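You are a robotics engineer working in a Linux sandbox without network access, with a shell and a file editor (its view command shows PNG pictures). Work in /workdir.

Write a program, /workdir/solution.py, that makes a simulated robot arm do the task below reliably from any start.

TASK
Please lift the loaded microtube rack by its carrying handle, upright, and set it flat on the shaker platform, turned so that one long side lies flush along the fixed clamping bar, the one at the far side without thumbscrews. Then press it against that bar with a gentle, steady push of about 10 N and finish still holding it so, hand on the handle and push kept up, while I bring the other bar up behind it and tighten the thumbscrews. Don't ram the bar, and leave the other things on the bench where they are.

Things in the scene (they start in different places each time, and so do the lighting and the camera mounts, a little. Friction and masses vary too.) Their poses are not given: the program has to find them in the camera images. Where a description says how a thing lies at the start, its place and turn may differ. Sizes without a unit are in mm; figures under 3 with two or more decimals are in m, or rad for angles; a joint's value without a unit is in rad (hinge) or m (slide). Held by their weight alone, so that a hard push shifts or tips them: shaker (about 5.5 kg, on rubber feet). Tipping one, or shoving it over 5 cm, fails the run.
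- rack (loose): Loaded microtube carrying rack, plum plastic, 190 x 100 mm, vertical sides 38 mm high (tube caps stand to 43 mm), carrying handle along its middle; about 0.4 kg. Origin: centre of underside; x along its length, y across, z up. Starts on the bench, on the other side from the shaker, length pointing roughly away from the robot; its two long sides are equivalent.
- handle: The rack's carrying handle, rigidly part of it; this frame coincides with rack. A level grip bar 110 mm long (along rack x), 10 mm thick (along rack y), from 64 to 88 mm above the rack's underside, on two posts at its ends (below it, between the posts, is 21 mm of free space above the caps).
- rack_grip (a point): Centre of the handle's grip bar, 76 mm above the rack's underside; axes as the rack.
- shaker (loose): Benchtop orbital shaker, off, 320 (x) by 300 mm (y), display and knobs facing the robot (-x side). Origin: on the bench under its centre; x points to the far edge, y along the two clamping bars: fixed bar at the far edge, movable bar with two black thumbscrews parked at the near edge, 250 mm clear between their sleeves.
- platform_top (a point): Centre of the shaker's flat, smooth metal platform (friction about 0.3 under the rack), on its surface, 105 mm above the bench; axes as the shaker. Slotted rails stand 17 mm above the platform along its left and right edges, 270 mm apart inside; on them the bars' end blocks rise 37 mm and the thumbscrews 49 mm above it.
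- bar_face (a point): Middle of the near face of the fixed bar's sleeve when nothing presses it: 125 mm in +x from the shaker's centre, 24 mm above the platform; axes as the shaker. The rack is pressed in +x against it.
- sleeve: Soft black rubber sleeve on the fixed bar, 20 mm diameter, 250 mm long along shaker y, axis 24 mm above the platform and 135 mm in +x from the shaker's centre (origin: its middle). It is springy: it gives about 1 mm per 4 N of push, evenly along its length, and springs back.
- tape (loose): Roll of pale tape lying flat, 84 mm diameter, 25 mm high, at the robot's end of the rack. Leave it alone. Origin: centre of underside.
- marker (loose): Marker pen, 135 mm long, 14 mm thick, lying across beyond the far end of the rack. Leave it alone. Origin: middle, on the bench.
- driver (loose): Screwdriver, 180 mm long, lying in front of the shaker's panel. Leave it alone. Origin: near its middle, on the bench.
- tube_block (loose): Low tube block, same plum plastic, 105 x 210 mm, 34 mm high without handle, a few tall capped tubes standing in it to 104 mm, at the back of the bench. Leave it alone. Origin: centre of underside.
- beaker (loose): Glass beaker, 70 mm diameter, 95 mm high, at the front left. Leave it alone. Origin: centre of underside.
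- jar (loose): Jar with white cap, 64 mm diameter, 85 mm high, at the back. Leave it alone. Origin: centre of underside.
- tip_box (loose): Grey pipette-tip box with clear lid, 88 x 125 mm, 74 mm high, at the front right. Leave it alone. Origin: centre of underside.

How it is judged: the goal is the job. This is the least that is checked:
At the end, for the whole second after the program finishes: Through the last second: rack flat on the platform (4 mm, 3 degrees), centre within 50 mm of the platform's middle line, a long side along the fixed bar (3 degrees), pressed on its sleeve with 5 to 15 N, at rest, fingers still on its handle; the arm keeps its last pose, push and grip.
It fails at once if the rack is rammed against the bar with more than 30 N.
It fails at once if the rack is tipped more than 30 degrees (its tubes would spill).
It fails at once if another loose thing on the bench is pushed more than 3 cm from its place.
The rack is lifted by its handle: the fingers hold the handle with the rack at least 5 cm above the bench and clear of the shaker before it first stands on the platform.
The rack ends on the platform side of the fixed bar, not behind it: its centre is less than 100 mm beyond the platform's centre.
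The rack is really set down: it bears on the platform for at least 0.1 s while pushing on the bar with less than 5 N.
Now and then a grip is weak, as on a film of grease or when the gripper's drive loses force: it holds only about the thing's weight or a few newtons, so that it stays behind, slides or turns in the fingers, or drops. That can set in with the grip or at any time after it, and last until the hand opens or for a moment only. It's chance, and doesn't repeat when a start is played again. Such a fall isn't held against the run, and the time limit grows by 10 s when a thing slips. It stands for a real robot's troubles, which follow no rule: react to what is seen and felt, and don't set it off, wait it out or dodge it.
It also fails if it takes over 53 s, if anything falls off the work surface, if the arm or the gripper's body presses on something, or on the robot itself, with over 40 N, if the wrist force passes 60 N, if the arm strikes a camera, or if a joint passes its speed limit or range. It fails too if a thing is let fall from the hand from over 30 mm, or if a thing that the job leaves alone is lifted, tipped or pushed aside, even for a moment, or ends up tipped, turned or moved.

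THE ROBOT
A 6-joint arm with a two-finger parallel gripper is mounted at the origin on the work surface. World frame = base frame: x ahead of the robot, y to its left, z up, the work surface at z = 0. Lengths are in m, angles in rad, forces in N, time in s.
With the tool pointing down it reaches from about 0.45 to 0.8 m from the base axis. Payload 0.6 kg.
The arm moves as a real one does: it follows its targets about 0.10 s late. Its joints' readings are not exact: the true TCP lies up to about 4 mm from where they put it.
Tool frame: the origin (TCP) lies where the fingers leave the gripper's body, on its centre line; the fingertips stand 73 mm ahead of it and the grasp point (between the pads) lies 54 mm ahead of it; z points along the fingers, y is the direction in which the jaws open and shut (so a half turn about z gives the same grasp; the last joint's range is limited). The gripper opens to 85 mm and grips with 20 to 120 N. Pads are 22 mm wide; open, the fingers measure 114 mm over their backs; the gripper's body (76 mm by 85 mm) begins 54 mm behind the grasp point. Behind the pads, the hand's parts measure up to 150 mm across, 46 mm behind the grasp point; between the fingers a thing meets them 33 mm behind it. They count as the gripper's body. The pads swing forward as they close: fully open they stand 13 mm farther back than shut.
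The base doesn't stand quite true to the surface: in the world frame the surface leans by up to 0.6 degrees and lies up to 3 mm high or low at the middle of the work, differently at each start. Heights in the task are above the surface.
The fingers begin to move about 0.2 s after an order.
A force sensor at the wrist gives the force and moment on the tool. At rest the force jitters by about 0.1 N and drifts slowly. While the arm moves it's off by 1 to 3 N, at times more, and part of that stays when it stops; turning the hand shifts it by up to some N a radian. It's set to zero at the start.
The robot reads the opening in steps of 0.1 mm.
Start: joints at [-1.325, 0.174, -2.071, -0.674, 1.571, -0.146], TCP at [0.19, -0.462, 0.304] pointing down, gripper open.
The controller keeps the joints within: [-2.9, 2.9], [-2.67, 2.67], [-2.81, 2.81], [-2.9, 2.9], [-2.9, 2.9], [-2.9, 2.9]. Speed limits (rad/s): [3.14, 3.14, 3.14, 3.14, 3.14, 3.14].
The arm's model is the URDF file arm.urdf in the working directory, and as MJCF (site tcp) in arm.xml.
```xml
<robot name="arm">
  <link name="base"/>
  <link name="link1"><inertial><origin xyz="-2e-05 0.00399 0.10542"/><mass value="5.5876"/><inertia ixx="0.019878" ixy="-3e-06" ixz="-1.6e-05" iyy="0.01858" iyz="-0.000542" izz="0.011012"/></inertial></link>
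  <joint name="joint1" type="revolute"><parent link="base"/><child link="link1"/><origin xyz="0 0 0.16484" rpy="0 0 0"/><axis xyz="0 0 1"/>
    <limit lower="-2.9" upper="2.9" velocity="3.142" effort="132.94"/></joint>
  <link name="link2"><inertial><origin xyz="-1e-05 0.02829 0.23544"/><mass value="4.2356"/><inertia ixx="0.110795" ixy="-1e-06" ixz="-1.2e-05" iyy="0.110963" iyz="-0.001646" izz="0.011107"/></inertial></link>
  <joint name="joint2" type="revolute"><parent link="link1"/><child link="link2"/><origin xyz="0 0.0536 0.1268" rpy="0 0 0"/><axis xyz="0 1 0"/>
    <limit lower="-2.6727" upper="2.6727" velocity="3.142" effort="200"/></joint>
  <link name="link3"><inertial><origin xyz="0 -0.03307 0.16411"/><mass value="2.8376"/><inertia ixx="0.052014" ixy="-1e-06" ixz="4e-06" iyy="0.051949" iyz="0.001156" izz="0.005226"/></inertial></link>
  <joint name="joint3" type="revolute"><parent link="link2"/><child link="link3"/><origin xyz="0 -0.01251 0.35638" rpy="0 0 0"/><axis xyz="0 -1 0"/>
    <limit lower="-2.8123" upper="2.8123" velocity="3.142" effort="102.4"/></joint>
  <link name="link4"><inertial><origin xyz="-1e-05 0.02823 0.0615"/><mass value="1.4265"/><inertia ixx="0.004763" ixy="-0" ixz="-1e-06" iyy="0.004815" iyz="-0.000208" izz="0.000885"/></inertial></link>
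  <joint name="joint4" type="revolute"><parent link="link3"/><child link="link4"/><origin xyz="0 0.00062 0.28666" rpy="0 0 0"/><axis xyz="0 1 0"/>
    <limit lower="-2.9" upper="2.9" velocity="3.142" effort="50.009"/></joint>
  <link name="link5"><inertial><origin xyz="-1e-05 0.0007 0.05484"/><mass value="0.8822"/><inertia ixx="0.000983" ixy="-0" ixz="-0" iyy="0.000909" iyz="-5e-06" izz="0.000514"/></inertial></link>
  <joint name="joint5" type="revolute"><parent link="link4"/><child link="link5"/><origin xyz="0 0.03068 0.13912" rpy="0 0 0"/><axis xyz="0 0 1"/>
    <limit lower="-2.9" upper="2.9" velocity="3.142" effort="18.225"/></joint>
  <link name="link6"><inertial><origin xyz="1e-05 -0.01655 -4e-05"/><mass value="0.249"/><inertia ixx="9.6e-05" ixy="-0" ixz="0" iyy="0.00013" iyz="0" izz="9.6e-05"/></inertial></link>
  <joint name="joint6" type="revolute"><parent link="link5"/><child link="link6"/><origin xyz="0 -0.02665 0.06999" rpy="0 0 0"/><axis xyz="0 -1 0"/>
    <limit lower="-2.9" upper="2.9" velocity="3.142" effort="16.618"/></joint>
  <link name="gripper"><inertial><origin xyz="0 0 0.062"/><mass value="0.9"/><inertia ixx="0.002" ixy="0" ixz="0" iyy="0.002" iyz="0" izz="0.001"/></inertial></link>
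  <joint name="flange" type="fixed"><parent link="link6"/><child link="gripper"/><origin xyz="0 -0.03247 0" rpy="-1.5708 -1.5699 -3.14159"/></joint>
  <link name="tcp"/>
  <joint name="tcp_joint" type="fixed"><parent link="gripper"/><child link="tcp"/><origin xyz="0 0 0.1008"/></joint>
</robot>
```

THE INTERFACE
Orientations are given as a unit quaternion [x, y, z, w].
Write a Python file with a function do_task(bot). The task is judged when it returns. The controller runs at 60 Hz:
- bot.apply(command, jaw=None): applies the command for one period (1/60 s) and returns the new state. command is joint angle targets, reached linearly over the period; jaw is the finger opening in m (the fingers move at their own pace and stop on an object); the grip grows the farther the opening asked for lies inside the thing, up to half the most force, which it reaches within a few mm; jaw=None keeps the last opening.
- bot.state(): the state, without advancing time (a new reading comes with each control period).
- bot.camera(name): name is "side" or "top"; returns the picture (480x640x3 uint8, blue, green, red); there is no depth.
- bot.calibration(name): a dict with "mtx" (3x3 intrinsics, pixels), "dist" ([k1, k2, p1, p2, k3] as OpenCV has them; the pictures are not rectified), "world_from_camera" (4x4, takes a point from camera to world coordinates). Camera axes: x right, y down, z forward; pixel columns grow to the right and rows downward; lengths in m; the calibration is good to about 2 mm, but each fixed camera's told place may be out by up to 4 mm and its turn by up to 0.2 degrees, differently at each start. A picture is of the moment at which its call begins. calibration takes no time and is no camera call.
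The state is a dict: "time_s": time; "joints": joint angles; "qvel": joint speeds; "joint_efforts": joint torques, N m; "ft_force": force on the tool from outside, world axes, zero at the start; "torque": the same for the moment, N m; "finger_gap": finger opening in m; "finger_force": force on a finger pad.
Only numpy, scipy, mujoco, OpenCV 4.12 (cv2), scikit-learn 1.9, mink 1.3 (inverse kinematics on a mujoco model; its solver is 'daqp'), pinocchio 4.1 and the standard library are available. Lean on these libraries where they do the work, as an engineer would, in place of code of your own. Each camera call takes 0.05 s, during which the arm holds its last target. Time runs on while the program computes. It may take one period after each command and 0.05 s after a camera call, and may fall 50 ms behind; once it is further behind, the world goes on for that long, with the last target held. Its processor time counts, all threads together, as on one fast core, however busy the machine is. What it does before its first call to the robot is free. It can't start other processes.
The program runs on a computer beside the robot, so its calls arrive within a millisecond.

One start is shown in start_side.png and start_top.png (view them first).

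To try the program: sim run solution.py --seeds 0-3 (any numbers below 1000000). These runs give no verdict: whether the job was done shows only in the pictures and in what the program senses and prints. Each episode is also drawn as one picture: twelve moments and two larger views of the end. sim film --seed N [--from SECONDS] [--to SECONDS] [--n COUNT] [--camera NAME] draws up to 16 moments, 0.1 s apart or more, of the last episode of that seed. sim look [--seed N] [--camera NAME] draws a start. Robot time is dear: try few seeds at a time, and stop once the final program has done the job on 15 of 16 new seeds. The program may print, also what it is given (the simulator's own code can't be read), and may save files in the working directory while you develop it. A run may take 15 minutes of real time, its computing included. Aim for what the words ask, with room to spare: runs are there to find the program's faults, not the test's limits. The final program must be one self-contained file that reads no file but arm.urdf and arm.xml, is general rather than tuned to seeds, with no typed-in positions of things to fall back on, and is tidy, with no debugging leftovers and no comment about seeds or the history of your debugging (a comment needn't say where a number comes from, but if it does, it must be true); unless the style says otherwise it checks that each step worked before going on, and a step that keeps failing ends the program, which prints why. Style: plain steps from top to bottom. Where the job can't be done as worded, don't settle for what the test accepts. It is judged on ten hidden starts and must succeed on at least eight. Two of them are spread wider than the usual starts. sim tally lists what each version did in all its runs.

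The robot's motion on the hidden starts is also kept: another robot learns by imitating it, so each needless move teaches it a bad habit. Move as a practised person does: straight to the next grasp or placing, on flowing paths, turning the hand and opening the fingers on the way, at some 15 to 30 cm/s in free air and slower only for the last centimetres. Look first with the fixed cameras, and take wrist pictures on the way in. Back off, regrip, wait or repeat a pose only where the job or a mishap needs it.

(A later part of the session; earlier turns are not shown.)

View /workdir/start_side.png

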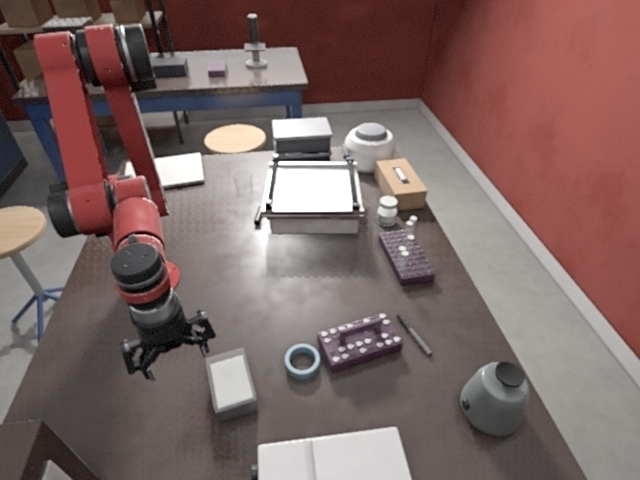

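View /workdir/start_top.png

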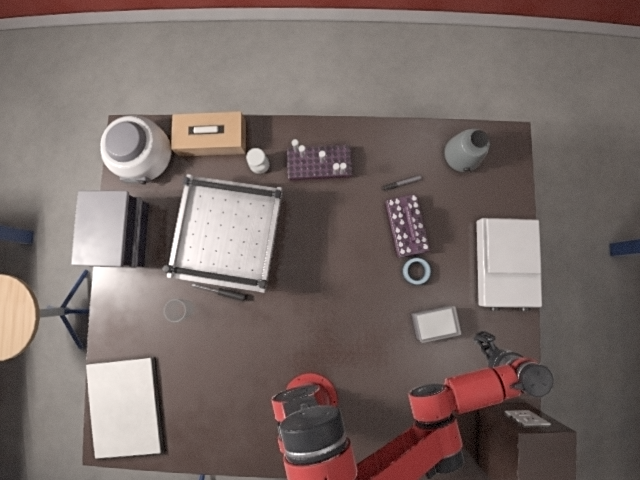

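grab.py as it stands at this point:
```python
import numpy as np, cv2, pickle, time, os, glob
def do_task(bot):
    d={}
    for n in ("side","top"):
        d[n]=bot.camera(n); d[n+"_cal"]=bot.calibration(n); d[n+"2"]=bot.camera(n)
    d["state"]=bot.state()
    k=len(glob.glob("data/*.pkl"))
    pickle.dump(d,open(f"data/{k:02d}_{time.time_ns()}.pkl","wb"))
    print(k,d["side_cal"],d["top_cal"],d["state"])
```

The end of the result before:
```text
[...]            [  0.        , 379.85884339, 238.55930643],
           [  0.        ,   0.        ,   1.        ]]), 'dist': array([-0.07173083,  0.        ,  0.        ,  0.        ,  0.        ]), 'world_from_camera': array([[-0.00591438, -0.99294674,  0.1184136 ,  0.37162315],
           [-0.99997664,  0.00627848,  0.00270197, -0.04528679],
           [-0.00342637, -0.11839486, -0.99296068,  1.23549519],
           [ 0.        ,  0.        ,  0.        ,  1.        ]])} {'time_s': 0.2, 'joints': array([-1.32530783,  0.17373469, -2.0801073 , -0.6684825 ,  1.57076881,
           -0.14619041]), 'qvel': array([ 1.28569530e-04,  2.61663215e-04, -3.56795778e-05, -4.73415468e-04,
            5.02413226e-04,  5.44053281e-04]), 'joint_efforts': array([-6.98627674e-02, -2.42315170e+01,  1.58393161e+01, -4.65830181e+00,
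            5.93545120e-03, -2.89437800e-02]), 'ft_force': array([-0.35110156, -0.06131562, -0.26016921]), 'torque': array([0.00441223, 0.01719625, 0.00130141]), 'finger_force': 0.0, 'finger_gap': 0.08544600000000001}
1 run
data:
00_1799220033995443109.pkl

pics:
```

```bash
cd /workdir; sed -i 's/^    print.*/    print(k)/' grab.py; time sim run grab.py --seeds 1-11 | grep -A1 printed | grep -v printed | tr -d '\n-'; ls data; python -c "
import pickle,glob,cv2,numpy as np
D=[pickle.load(open(f,'rb')) for f in sorted(glob.glob('data/*.pkl'))]
for n in ('top','side'):
    cv2.imwrite(f'm_{n}.png',np.vstack([np.hstack([d[n] for d in D[i:i+3]]) for i in range(0,12,3)]))
for d in D: print(d['top_cal']['world_from_camera'][:3,3].round(2),d['side_cal']['world_from_camera'][:3,3].round(2),d['top_cal']['mtx'][0,0].round(),d['top_cal']['dist'][0].round(3), d['state']['joints'].round(3), np.std(d['top'].astype(float)-d['top2']))
"
```

View /workdir/m_top.png

View /workdir/m_side.png

```text
    1    3    2    4    6    7    5    8    10    11    900_1799220033995443109.pkl
01_1799220049185216724.pkl
02_1799220049289509988.pkl
03_1799220049323970853.pkl
04_1799220049347669380.pkl
05_1799220053349512332.pkl
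06_1799220053392420283.pkl
07_1799220053592696526.pkl
08_1799220053603010654.pkl
09_1799220057124345712.pkl
10_1799220057131099317.pkl
11_1799220057209314473.pkl
[ 0.37 -0.05  1.24] [ 0.4  -0.9   0.84] 380.0 -0.072 [-1.325  0.174 -2.08  -0.668  1.571 -0.146] 2.9205624798175074
[ 0.37 -0.03  1.26] [ 0.4  -0.88  0.85] 380.0 -0.072 [-1.325  0.18  -2.08  -0.669  1.571 -0.146] 3.226093401346139
[ 0.37 -0.03  1.26] [ 0.37 -0.88  0.83] 380.0 -0.072 [-1.325  0.174 -2.071 -0.669  1.571 -0.146] 3.2866990907048517
[ 0.36 -0.02  1.26] [ 0.39 -0.89  0.87] 380.0 -0.072 [-1.325  0.174 -2.071 -0.669  1.571 -0.146] 3.0055437784604693
[ 0.36 -0.04  1.26] [ 0.42 -0.91  0.87] 380.0 -0.072 [-1.325  0.18  -2.08  -0.669  1.571 -0.146] 3.0632522334832046
[ 0.35 -0.05  1.24] [ 0.38 -0.91  0.85] 380.0 -0.072 [-1.325  0.179 -2.08  -0.668  1.571 -0.146] 3.0128317263227684
[ 0.37 -0.03  1.25] [ 0.38 -0.9   0.85] 380.0 -0.072 [-1.325  0.18  -2.071 -0.669  1.571 -0.146] 3.0639608036776766
[ 0.4  -0.04  1.25] [ 0.4  -0.9   0.85] 380.0 -0.072 [-1.325  0.18  -2.071 -0.669  1.571 -0.146] 3.0156796842304128
[ 0.39 -0.02  1.25] [ 0.42 -0.9   0.88] 380.0 -0.072 [-1.325  0.174 -2.08  -0.669  1.571 -0.146] 3.1614667311965876
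[ 0.36 -0.03  1.26] [ 0.4  -0.9   0.88] 380.0 -0.072 [-1.325  0.18  -2.08  -0.669  1.571 -0.146] 3.015223022322813
[ 0.37 -0.03  1.26] [ 0.42 -0.88  0.86] 380.0 -0.072 [-1.325  0.174 -2.071 -0.669  1.571 -0.146] 2.9649234293335205
[ 0.4  -0.04  1.27] [ 0.42 -0.89  0.87] 380.0 -0.072 [-1.325  0.174 -2.08  -0.669  1.571 -0.146] 2.9215045869506953

real	0m12.440s
user	0m0.030s
sys	0m0.003s
```

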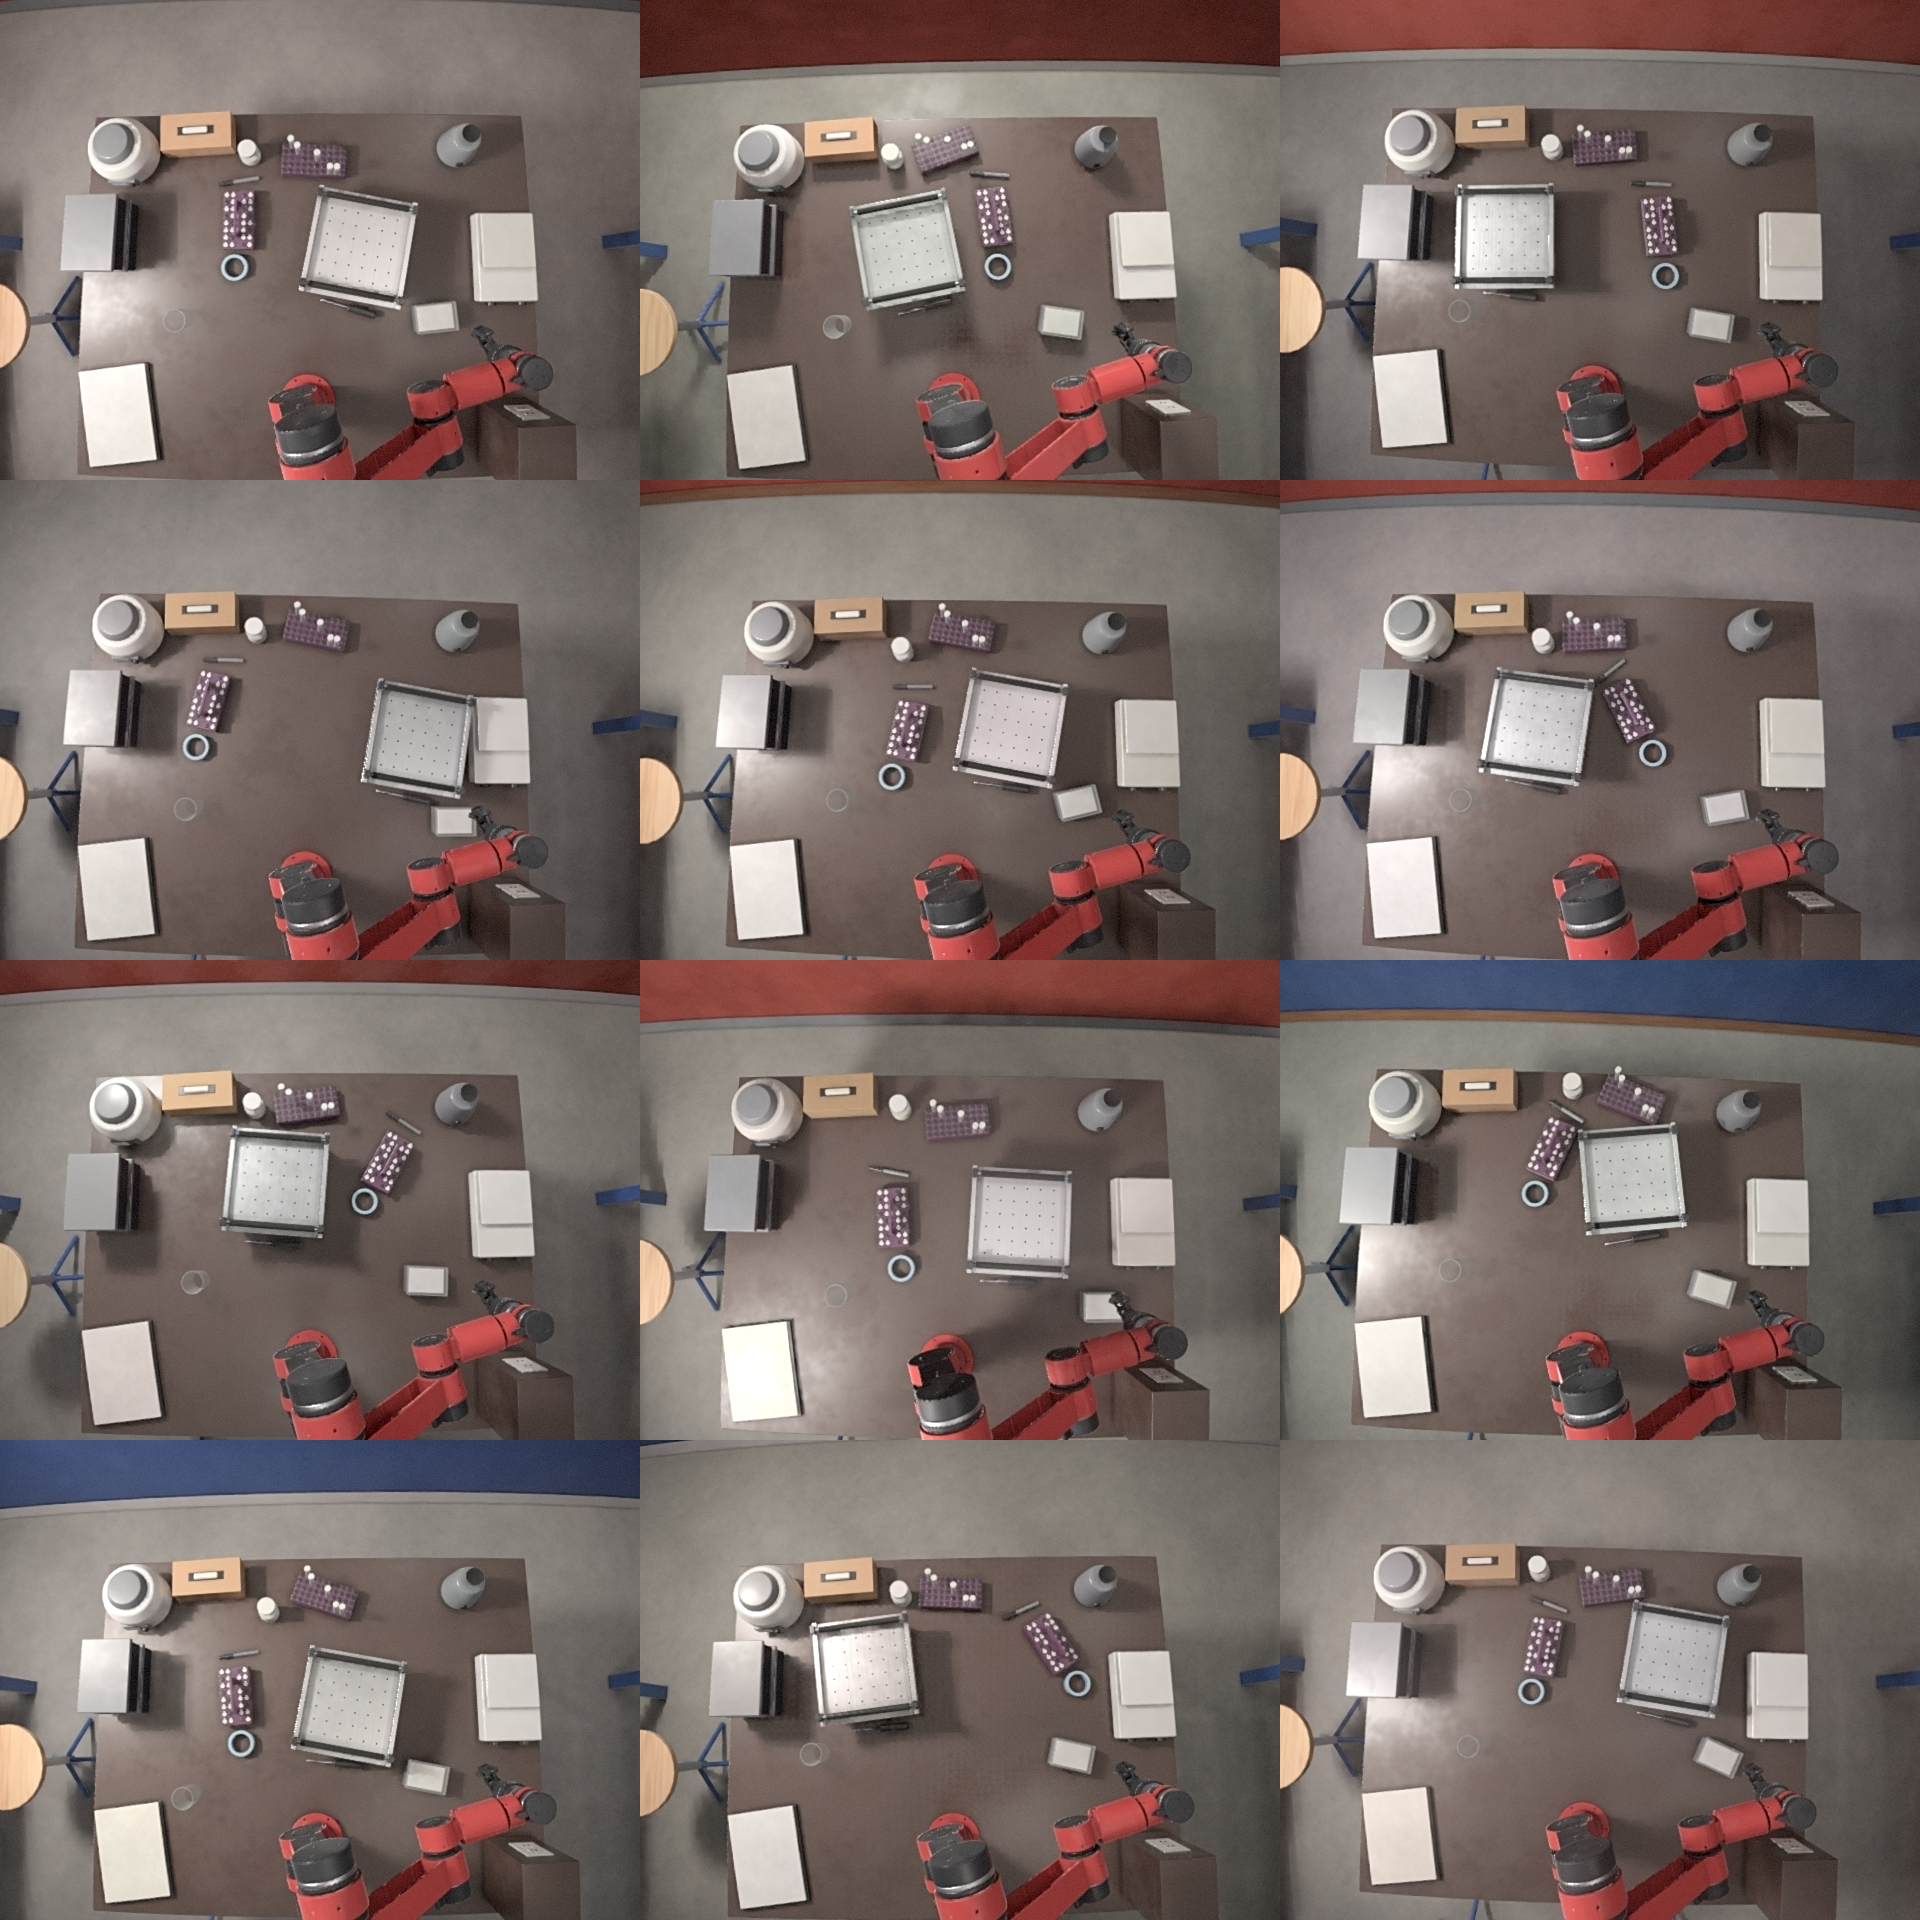

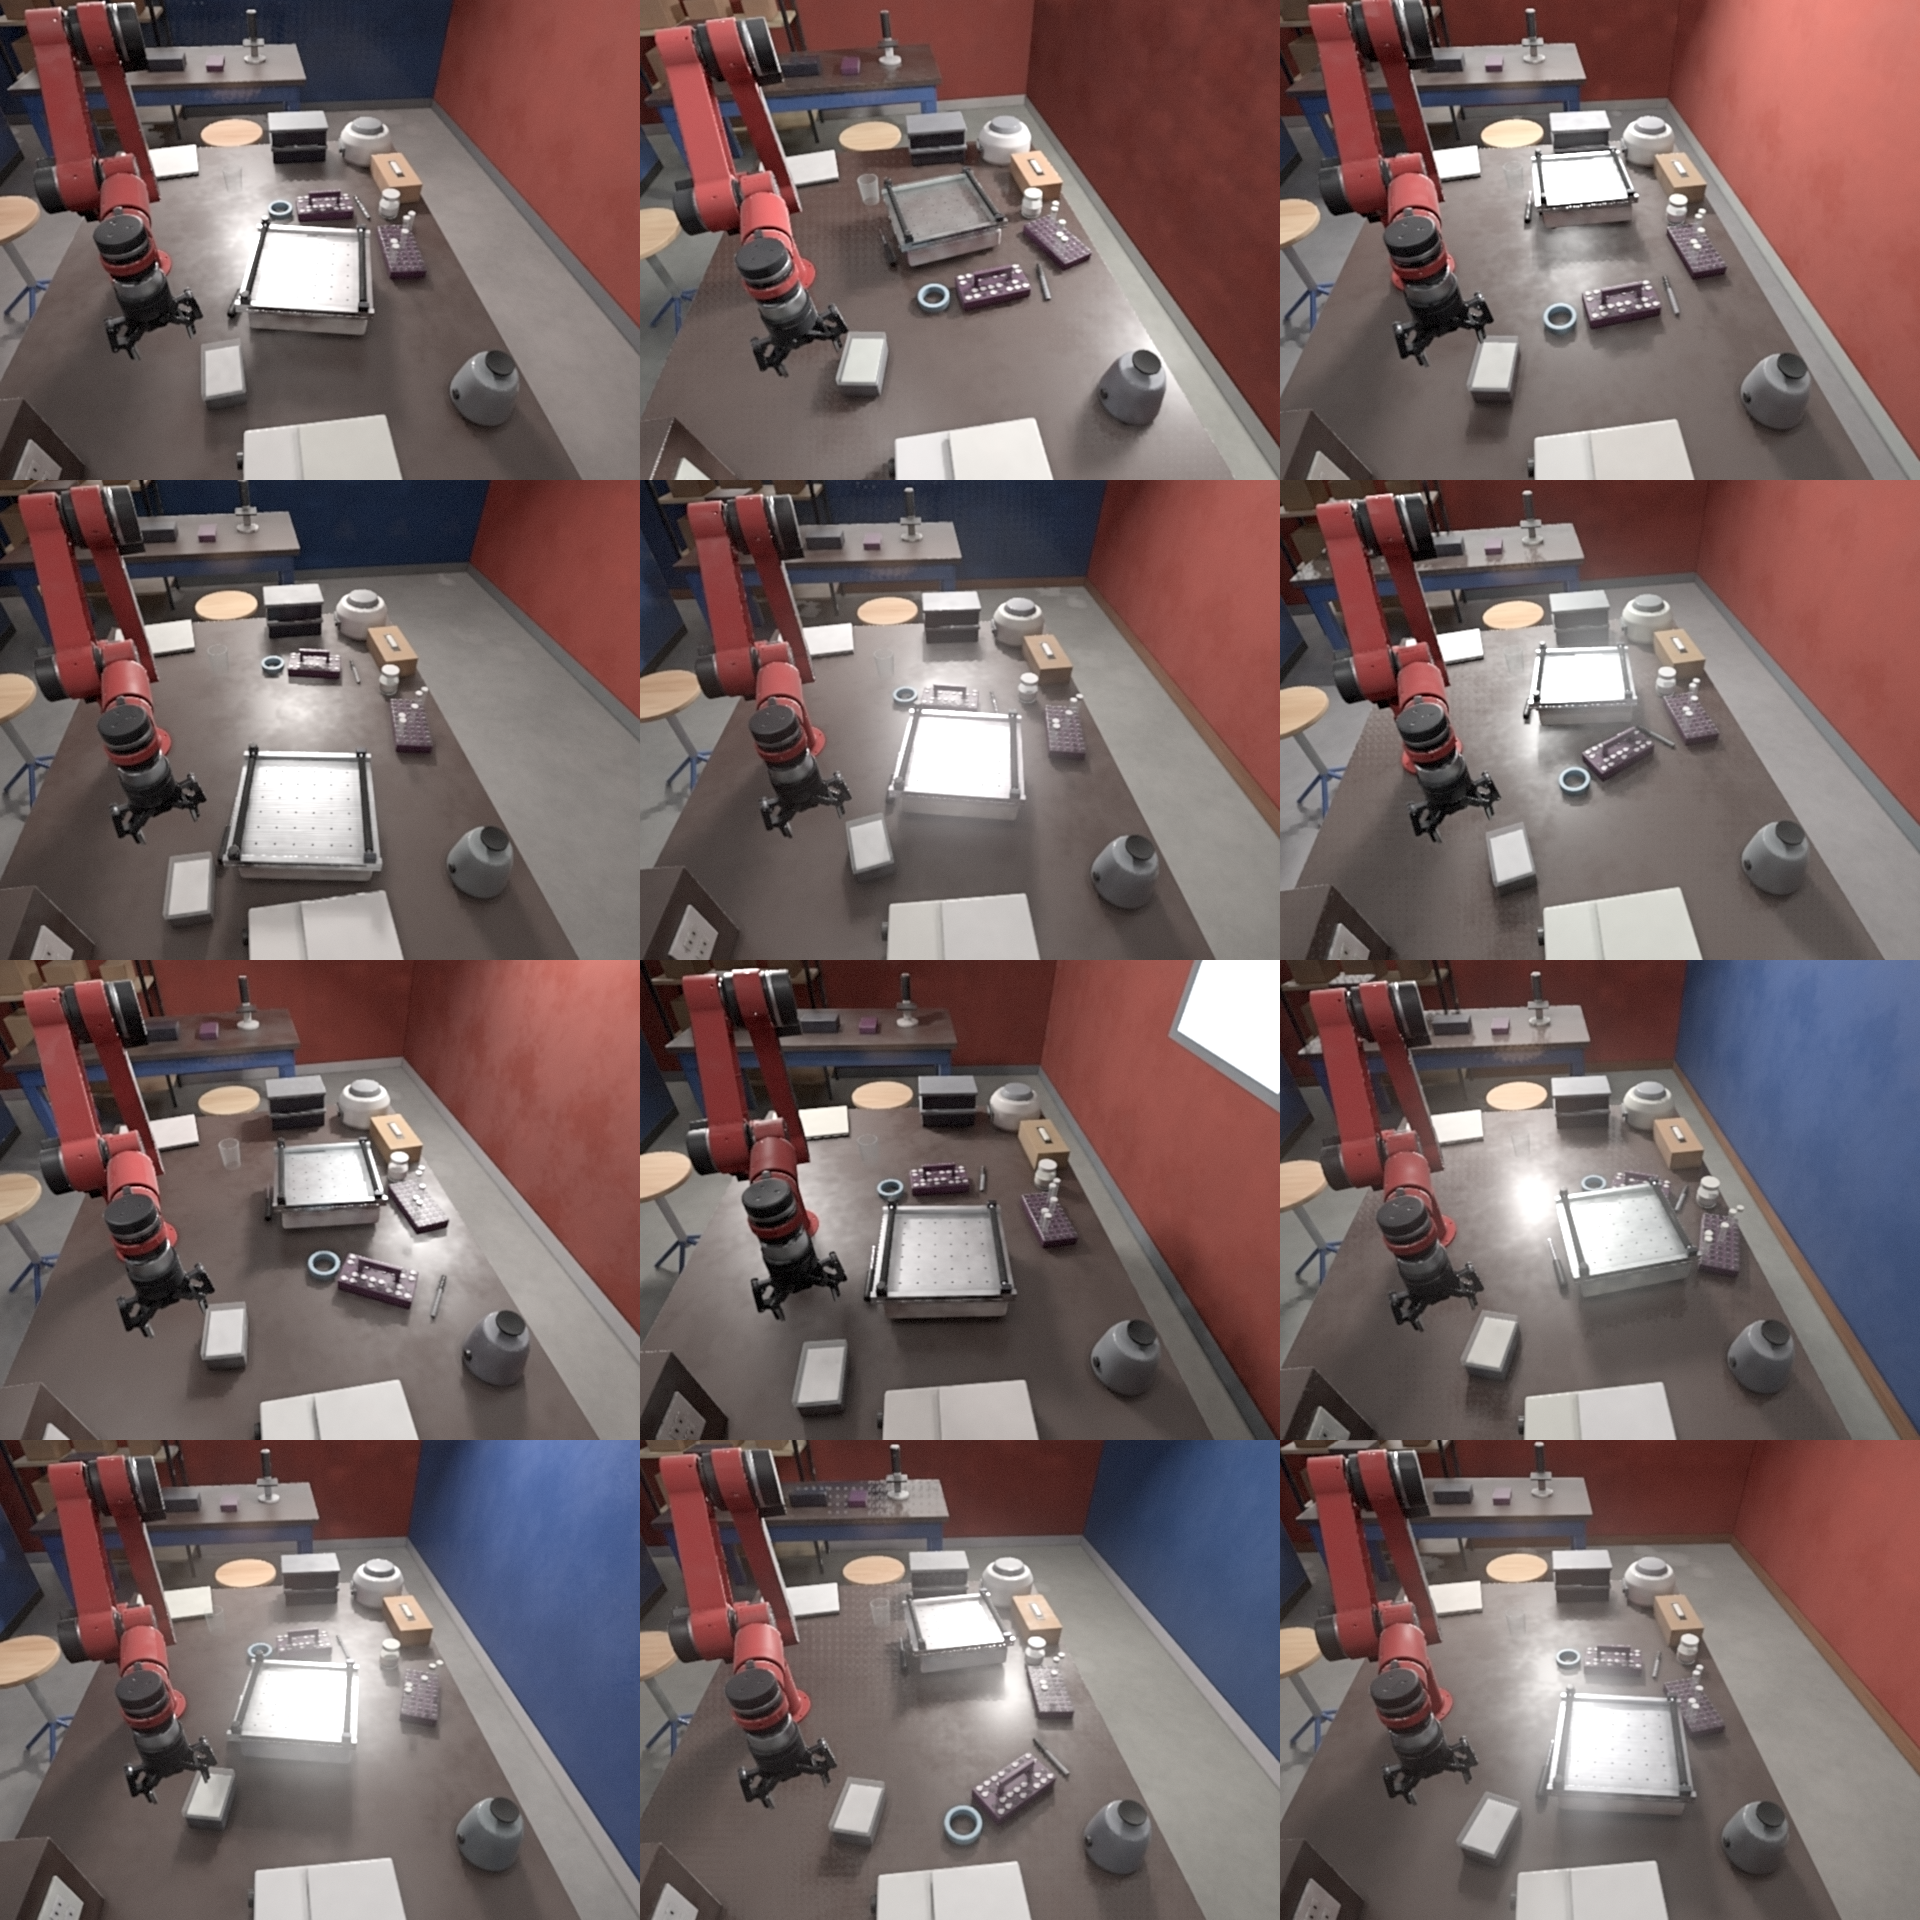

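```bash
cd /workdir; cat > dev.py <<'E'
import pickle,glob,cv2,numpy as np
D=[pickle.load(open(f,'rb')) for f in sorted(glob.glob('data/*.pkl'))]
def proj(cal,P):
    T=np.linalg.inv(cal['world_from_camera']); c=P@T[:3,:3].T+T[:3,3]
    n=c[...,:2]/c[...,2:]; n=n*(1+cal['dist'][0]*(n**2).sum(-1,keepdims=True))
    return n*cal['mtx'][0,0]+cal['mtx'][:2,2]
def ortho(img,cal,x,y,yaw,z,hx,hy,res):
    u,v=np.meshgrid(np.arange(hy,-hy,-res),np.arange(hx,-hx,-res))
    c,s=np.cos(yaw),np.sin(yaw)
    P=np.stack([x+c*v-s*u,y+s*v+c*u,np.full(u.shape,z)],-1)
    m=proj(cal,P).astype(np.float32)
    return cv2.remap(img,m,None,cv2.INTER_CUBIC)
E
python -c "
from dev import *
cv2.imwrite('o.png',np.vstack([ortho(D[i]['top'],D[i]['top_cal'],.58,0,0,z,.24,.48,.0006) for i,z in ((0,.043),(8,.105))]))
"
```

View /workdir/o.png

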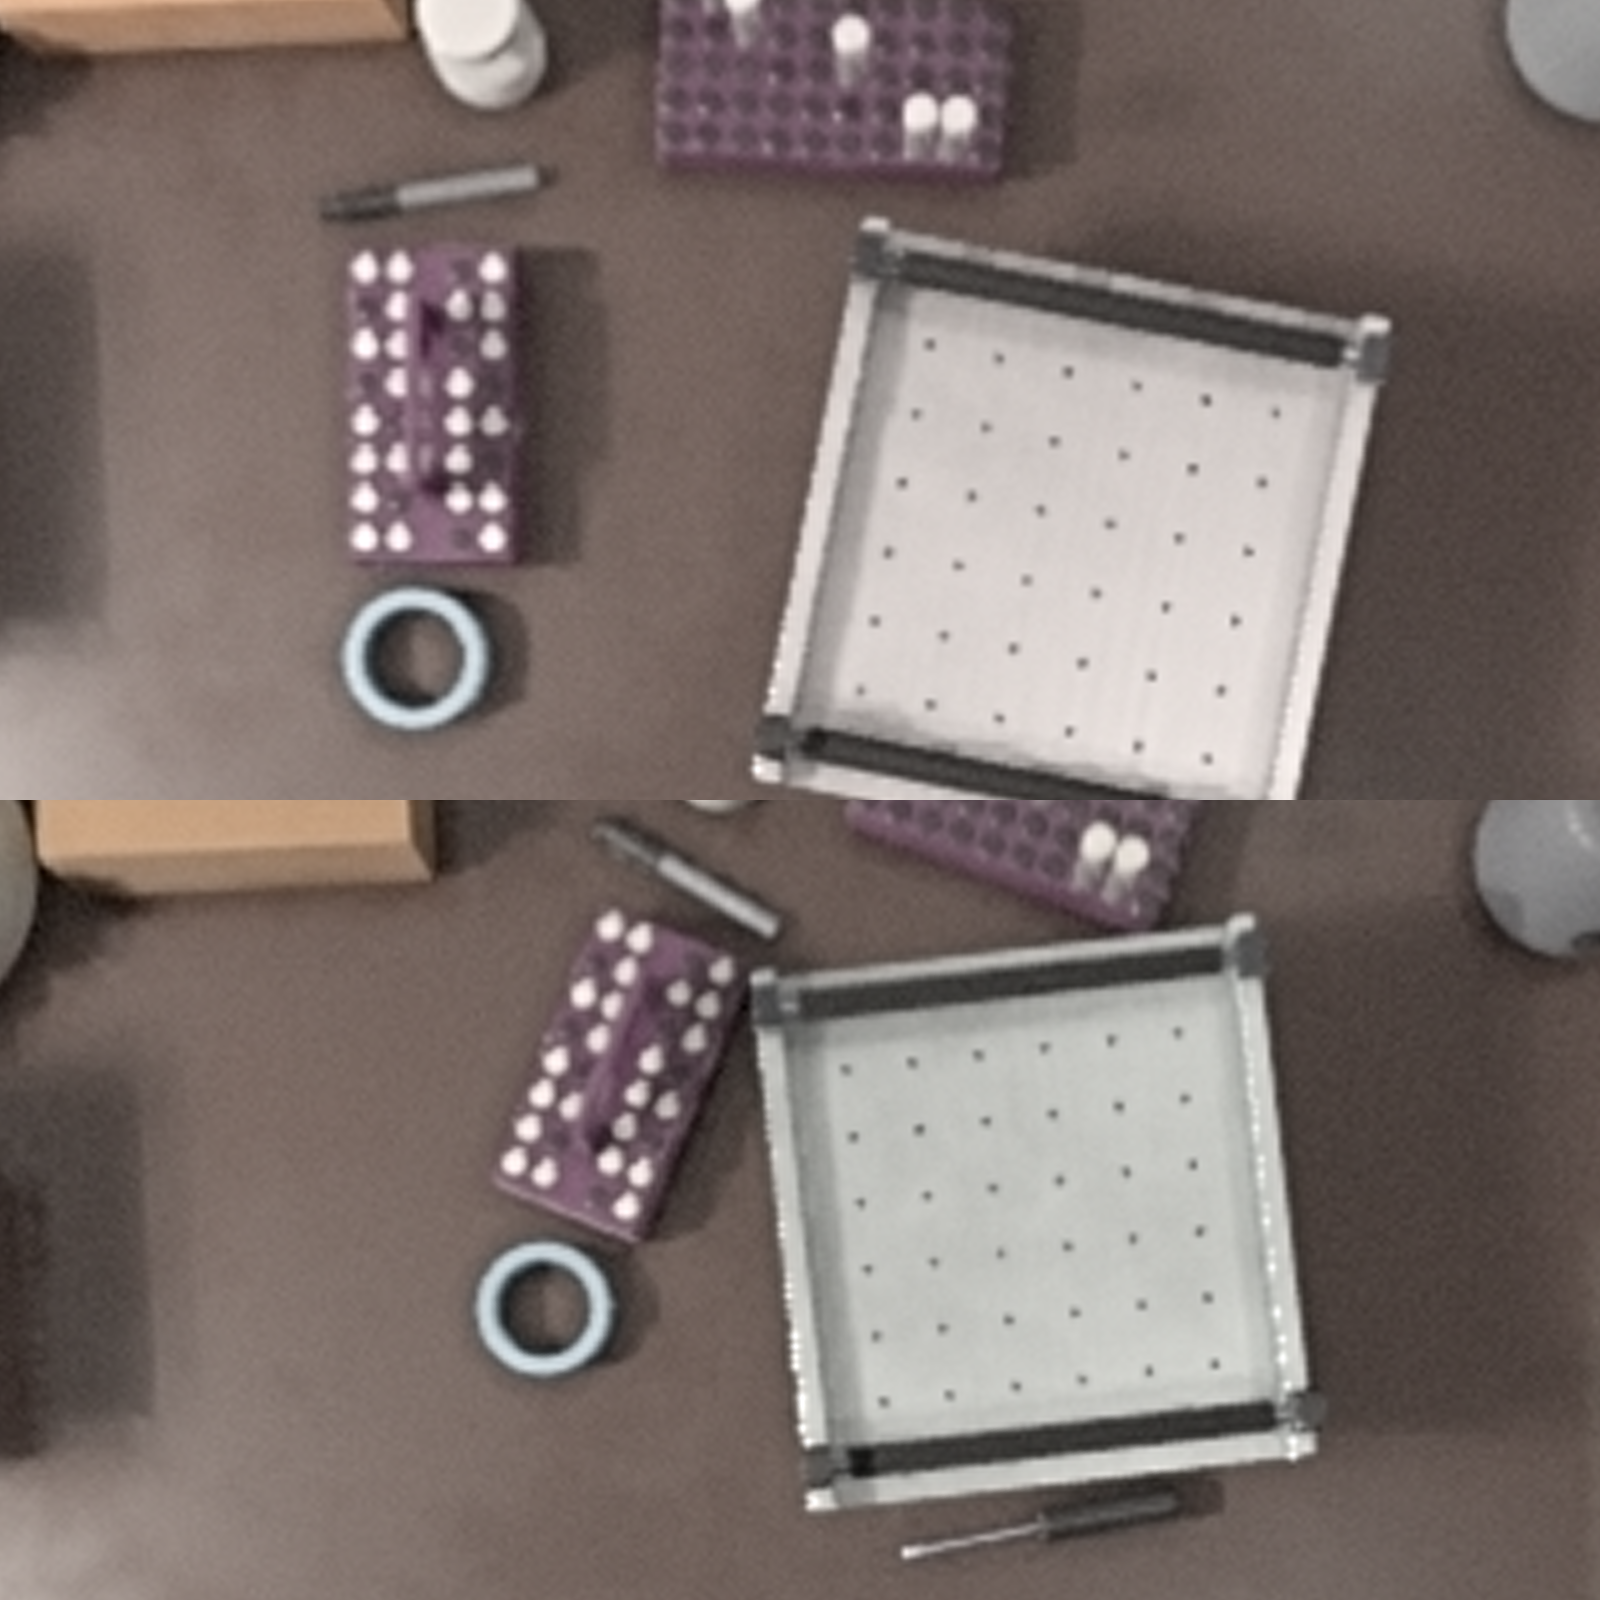

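```bash
cd /workdir; cat > vis.py <<'E'
import cv2, numpy as np
from scipy.ndimage import map_coordinates
from scipy.optimize import minimize
from scipy.spatial.transform import Rotation
cv2.setNumThreads(1)
CAP_Z, PLATFORM_Z, SLEEVE_Z = 0.043, 0.105, 0.129
def lattice(xs, ys, z):
    return np.array([(x, y, z) for x in xs for y in ys])
CAPS = lattice(0.023 * np.arange(-3.5, 4), (-0.038, -0.018, 0.018, 0.038), CAP_Z)
HOLES = lattice(0.04 * np.arange(-2.5, 3), 0.04 * np.arange(-2.5, 3), PLATFORM_Z)

def project(cal, points):
    T = cal["world_from_camera"]
    p = (points - T[:3, 3]) @ T[:3, :3]
    n = p[..., :2] / p[..., 2:]
    r2 = (n ** 2).sum(-1, keepdims=True)
    k1, k2, _, _, k3 = cal["dist"]
    return n * (1 + r2 * (k1 + r2 * (k2 + r2 * k3))) * np.diag(cal["mtx"])[:2] + cal["mtx"][:2, 2]

def place(poses, points):
    x, y, yaw = np.moveaxis(np.asarray(poses)[..., None], -2, 0)
    c, s = np.cos(yaw), np.sin(yaw)
    px, py, pz = points.T
    return np.stack([x + c * px - s * py, y + s * px + c * py, pz + 0 * x], -1)

def sample(image, cal, points):
    uv = project(cal, points)
    return map_coordinates(image, [uv[..., 1], uv[..., 0]], order=1)

STEP=0.005
def plan_view(cal,z):
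    x, y = np.meshgrid(np.arange(0.15, 1.05, STEP), np.arange(-0.7, 0.7, STEP), indexing="ij")
    return np.stack([x, y, np.full_like(x, z)], -1)

def search(view, grid, template, half, yaws):
    n=int(half/STEP)
    u, v = np.meshgrid(*[np.arange(-n, n + 1) * STEP] * 2, indexing="ij")
    best = (-np.inf, None)
    for yaw in yaws:
        c, s = np.cos(yaw), np.sin(yaw)
        t = template(np.abs(c * u + s * v), np.abs(c * v - s * u)).astype(np.float32)
        _, score, _, (j, i) = cv2.minMaxLoc(cv2.filter2D(view, -1, t))
        if score > best[0]:
            best = score, np.array([*grid[i, j, :2], yaw])
    return best[1]

def fit_spots(spots, cal, points, guess, reach, turn):
    d=np.arange(-reach, reach+1e-6, 0.003)
    poses = guess + np.stack(np.meshgrid(d, d, np.linspace(-turn, turn, 9)), -1).reshape(-1, 3)
    score = lambda pose: sample(spots, cal, place(pose, points)).mean(-1)
    p = poses[np.argmax(score(poses))]
    r = minimize(lambda p: -score(p), p, method="Nelder-Mead", options=dict(initial_simplex=np.vstack([p, p + np.diag([.002, .002, .01])]), xatol=1e-4, fatol=1))
    return r.x, sample(spots, cal, place(r.x, points))

def blobs(grey, inner, outer):
    return cv2.GaussianBlur(grey, (0, 0), inner) - cv2.GaussianBlur(grey, (0, 0), outer)

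def balanced(*parts):
    return sum(w * m / m.sum() for w, m in parts)

def find_shaker(img, cal):
    grey = np.log(img.astype(np.float32).mean(2) + 10)
    grid = plan_view(cal, SLEEVE_Z)
    def template(x, y):
        return balanced((1.5, (x < .12) & (y < .15)), (.5, (abs(x-.115)<.006)&(y<.12)), (-1, (abs(x - .135) < .008) & (y < .125)), (-1, (x < .12) & (abs(y - .17) < .012)))
    guess = search(sample(grey, cal, grid), grid, template, 0.22, np.radians(np.arange(-60, 61, 3)))
    spots = np.clip(-blobs(grey, 0.8, 2.0), -0.04, 0.04)
    pose, v = fit_spots(spots, cal, HOLES, guess, 0.012, 0.05)
    return guess, pose, v

def find_rack(img, cal, z=0.0):
    f = img.astype(np.float32)
    b, g, r = cv2.split(cv2.GaussianBlur(f, (0, 0), 1.0))
    plum = np.clip((np.minimum(b, r) - g) / (g + 10) / 0.1, 0, 1)
    spots = blobs(np.log(f[..., 1] + 10), 1.2, 3.0)
    caps = np.clip(spots,0,.3) * cv2.GaussianBlur(plum,(0,0),3)
    grid = plan_view(cal, z+CAP_Z)
    def template(x, y):
        return balanced((1, (x < .09) & (abs(y-.028) < .018)))
    guess = search(sample(caps, cal, grid), grid, template, 0.11, np.radians(np.arange(-90, 90, 6)))
    pose, v = fit_spots(spots, cal, CAPS+[0,0,z], guess, 0.021, 0.16)
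    return guess, pose, v
E
cat > tv.py <<'E'
from dev import *; from vis import *; import time
np.set_printoptions(precision=4,suppress=True,linewidth=200)
R=[];S=[]
for d in D:
    t=time.time(); g,p,v=find_shaker(d['top'],d['top_cal']); t1=time.time(); g2,p2,v2=find_rack(d['top'],d['top_cal']);t2=time.time()
    pb=find_shaker(d['top2'],d['top_cal'])[1]; p2b=find_rack(d['top2'],d['top_cal'])[1]
    print(p,p-g,p-pb,np.median(v).round(3),(v>.01).sum(),'|',p2,p2-g2,p2-p2b,v2.mean().round(3),(v2>.1).sum(),round(t1-t,2),round(t2-t1,2))
    S.append(ortho(d['top'],d['top_cal'],*p,.129,.19,.19,.001)); R.append(ortho(d['top'],d['top_cal'],*p2,.043,.12,.07,.0005))
    for P in HOLES:
        pass
    for x in (-.125,.125,.145,-.145): cv2.line(S[-1],(0,int(190-x*1000)),(100,int(190-x*1000)),(0,0,255))
    for P in CAPS: cv2.circle(R[-1],(int(round(140-P[1]*2000)),int(round(240-P[0]*2000))),2,(0,255,0),-1)
    cv2.rectangle(R[-1],(40,50),(240,430),(255,255,0))
cv2.imwrite('s.png',np.vstack([np.hstack(S[i:i+4]) for i in range(0,12,4)]))
cv2.imwrite('r.png',np.vstack([np.hstack(R[i:i+6]) for i in range(0,12,6)]))
E
python tv.py
```

View /workdir/s.png

View /workdir/r.png

```text
[ 0.4826 -0.1549 -0.2036] [-0.0024 -0.0049  0.0059] [-0.     -0.     -0.0003] 0.04 36 | [0.5778 0.2231 0.0016] [0.0028 0.0031 0.0016] [ 0.     -0.0001 -0.0011] 0.252 23 0.11 0.09
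[0.4793 0.1369 0.1805] [-0.0007  0.0019  0.0235] [ 0.0001  0.     -0.0006] 0.04 36 | [ 0.5873 -0.1388  0.1115] [0.0073 0.0012 0.0068] [-0.      0.     -0.0002] 0.234 23 0.1 0.09
[0.4889 0.2783 0.0353] [ 0.0039 -0.0017  0.0353] [-0.      0.     -0.0003] 0.04 36 | [ 0.5405 -0.2023  0.1206] [ 0.0005 -0.0023  0.0159] [ 0.      0.     -0.0001] 0.253 23 0.1 0.09
[ 0.4543 -0.339  -0.1663] [-0.0007 -0.009  -0.0093] [-0.     -0.0001 -0.    ] 0.04 36 | [ 0.5716  0.3278 -0.2105] [ 0.0016  0.0028 -0.0011] [-0. -0. -0.] 0.244 23 0.11 0.09
[ 0.4859 -0.1753 -0.1701] [ 0.0009 -0.0003 -0.0131] [-0.      0.0001  0.    ] 0.04 36 | [ 0.4801  0.1547 -0.1919] [ 0.0051 -0.0003  0.0176] [0.     0.     0.0001] 0.254 23 0.11 0.09
[ 0.4755  0.1721 -0.1108] [ 0.0005 -0.0029 -0.0061] [ 0.     -0.0001 -0.0015] 0.04 36 | [ 0.5432 -0.104   0.482 ] [ 0.0032  0.001  -0.0416] [-0.     -0.     -0.0006] 0.274 23 0.1 0.09
[ 0.5497  0.0953 -0.0926] [-0.0003 -0.0047  0.0121] [0.     0.     0.0002] 0.04 36 | [ 0.6229 -0.2595 -0.5106] [0.0029 0.0005 0.013 ] [-0.  0.  0.] 0.255 23 0.1 0.09
[ 0.445  -0.2206 -0.0433] [ 0.     -0.0006  0.009 ] [ 0.0001 -0.     -0.    ] 0.04 36 | [0.4566 0.1749 0.0702] [-0.0034 -0.0001 -0.0345] [ 0. -0. -0.] 0.246 23 0.11 0.09
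[ 0.5697 -0.1379  0.112 ] [-0.0003 -0.0029  0.0072] [-0.0002 -0.0001  0.0004] 0.04 36 | [ 0.6744  0.116  -0.3789] [-0.0006  0.001   0.04  ] [-0.     -0.     -0.0004] 0.263 23 0.11 0.09
[ 0.4226 -0.1059 -0.186 ] [0.0026 0.0041 0.0235] [ 0.      0.     -0.0001] 0.04 36 | [0.4596 0.2608 0.094 ] [ 0.0046  0.0008 -0.0107] [-0. -0.  0.] 0.238 23 0.11 0.1
[0.5527 0.2597 0.1096] [ 0.0027 -0.0053  0.0048] [ 0.0001 -0.0001  0.0005] 0.04 35 | [ 0.6344 -0.337   0.5458] [0.0044 0.003  0.0222] [ 0.0002 -0.     -0.0001] 0.231 23 0.11 0.09
[ 0.5524 -0.2679 -0.1447] [-0.0026 -0.0029  0.0124] [-0.     -0.0002 -0.003 ] 0.04 36 | [ 0.5917  0.147  -0.1475] [ 0.0017  0.002  -0.0428] [ 0.     -0.      0.0002] 0.245 23 0.1 0.09
```

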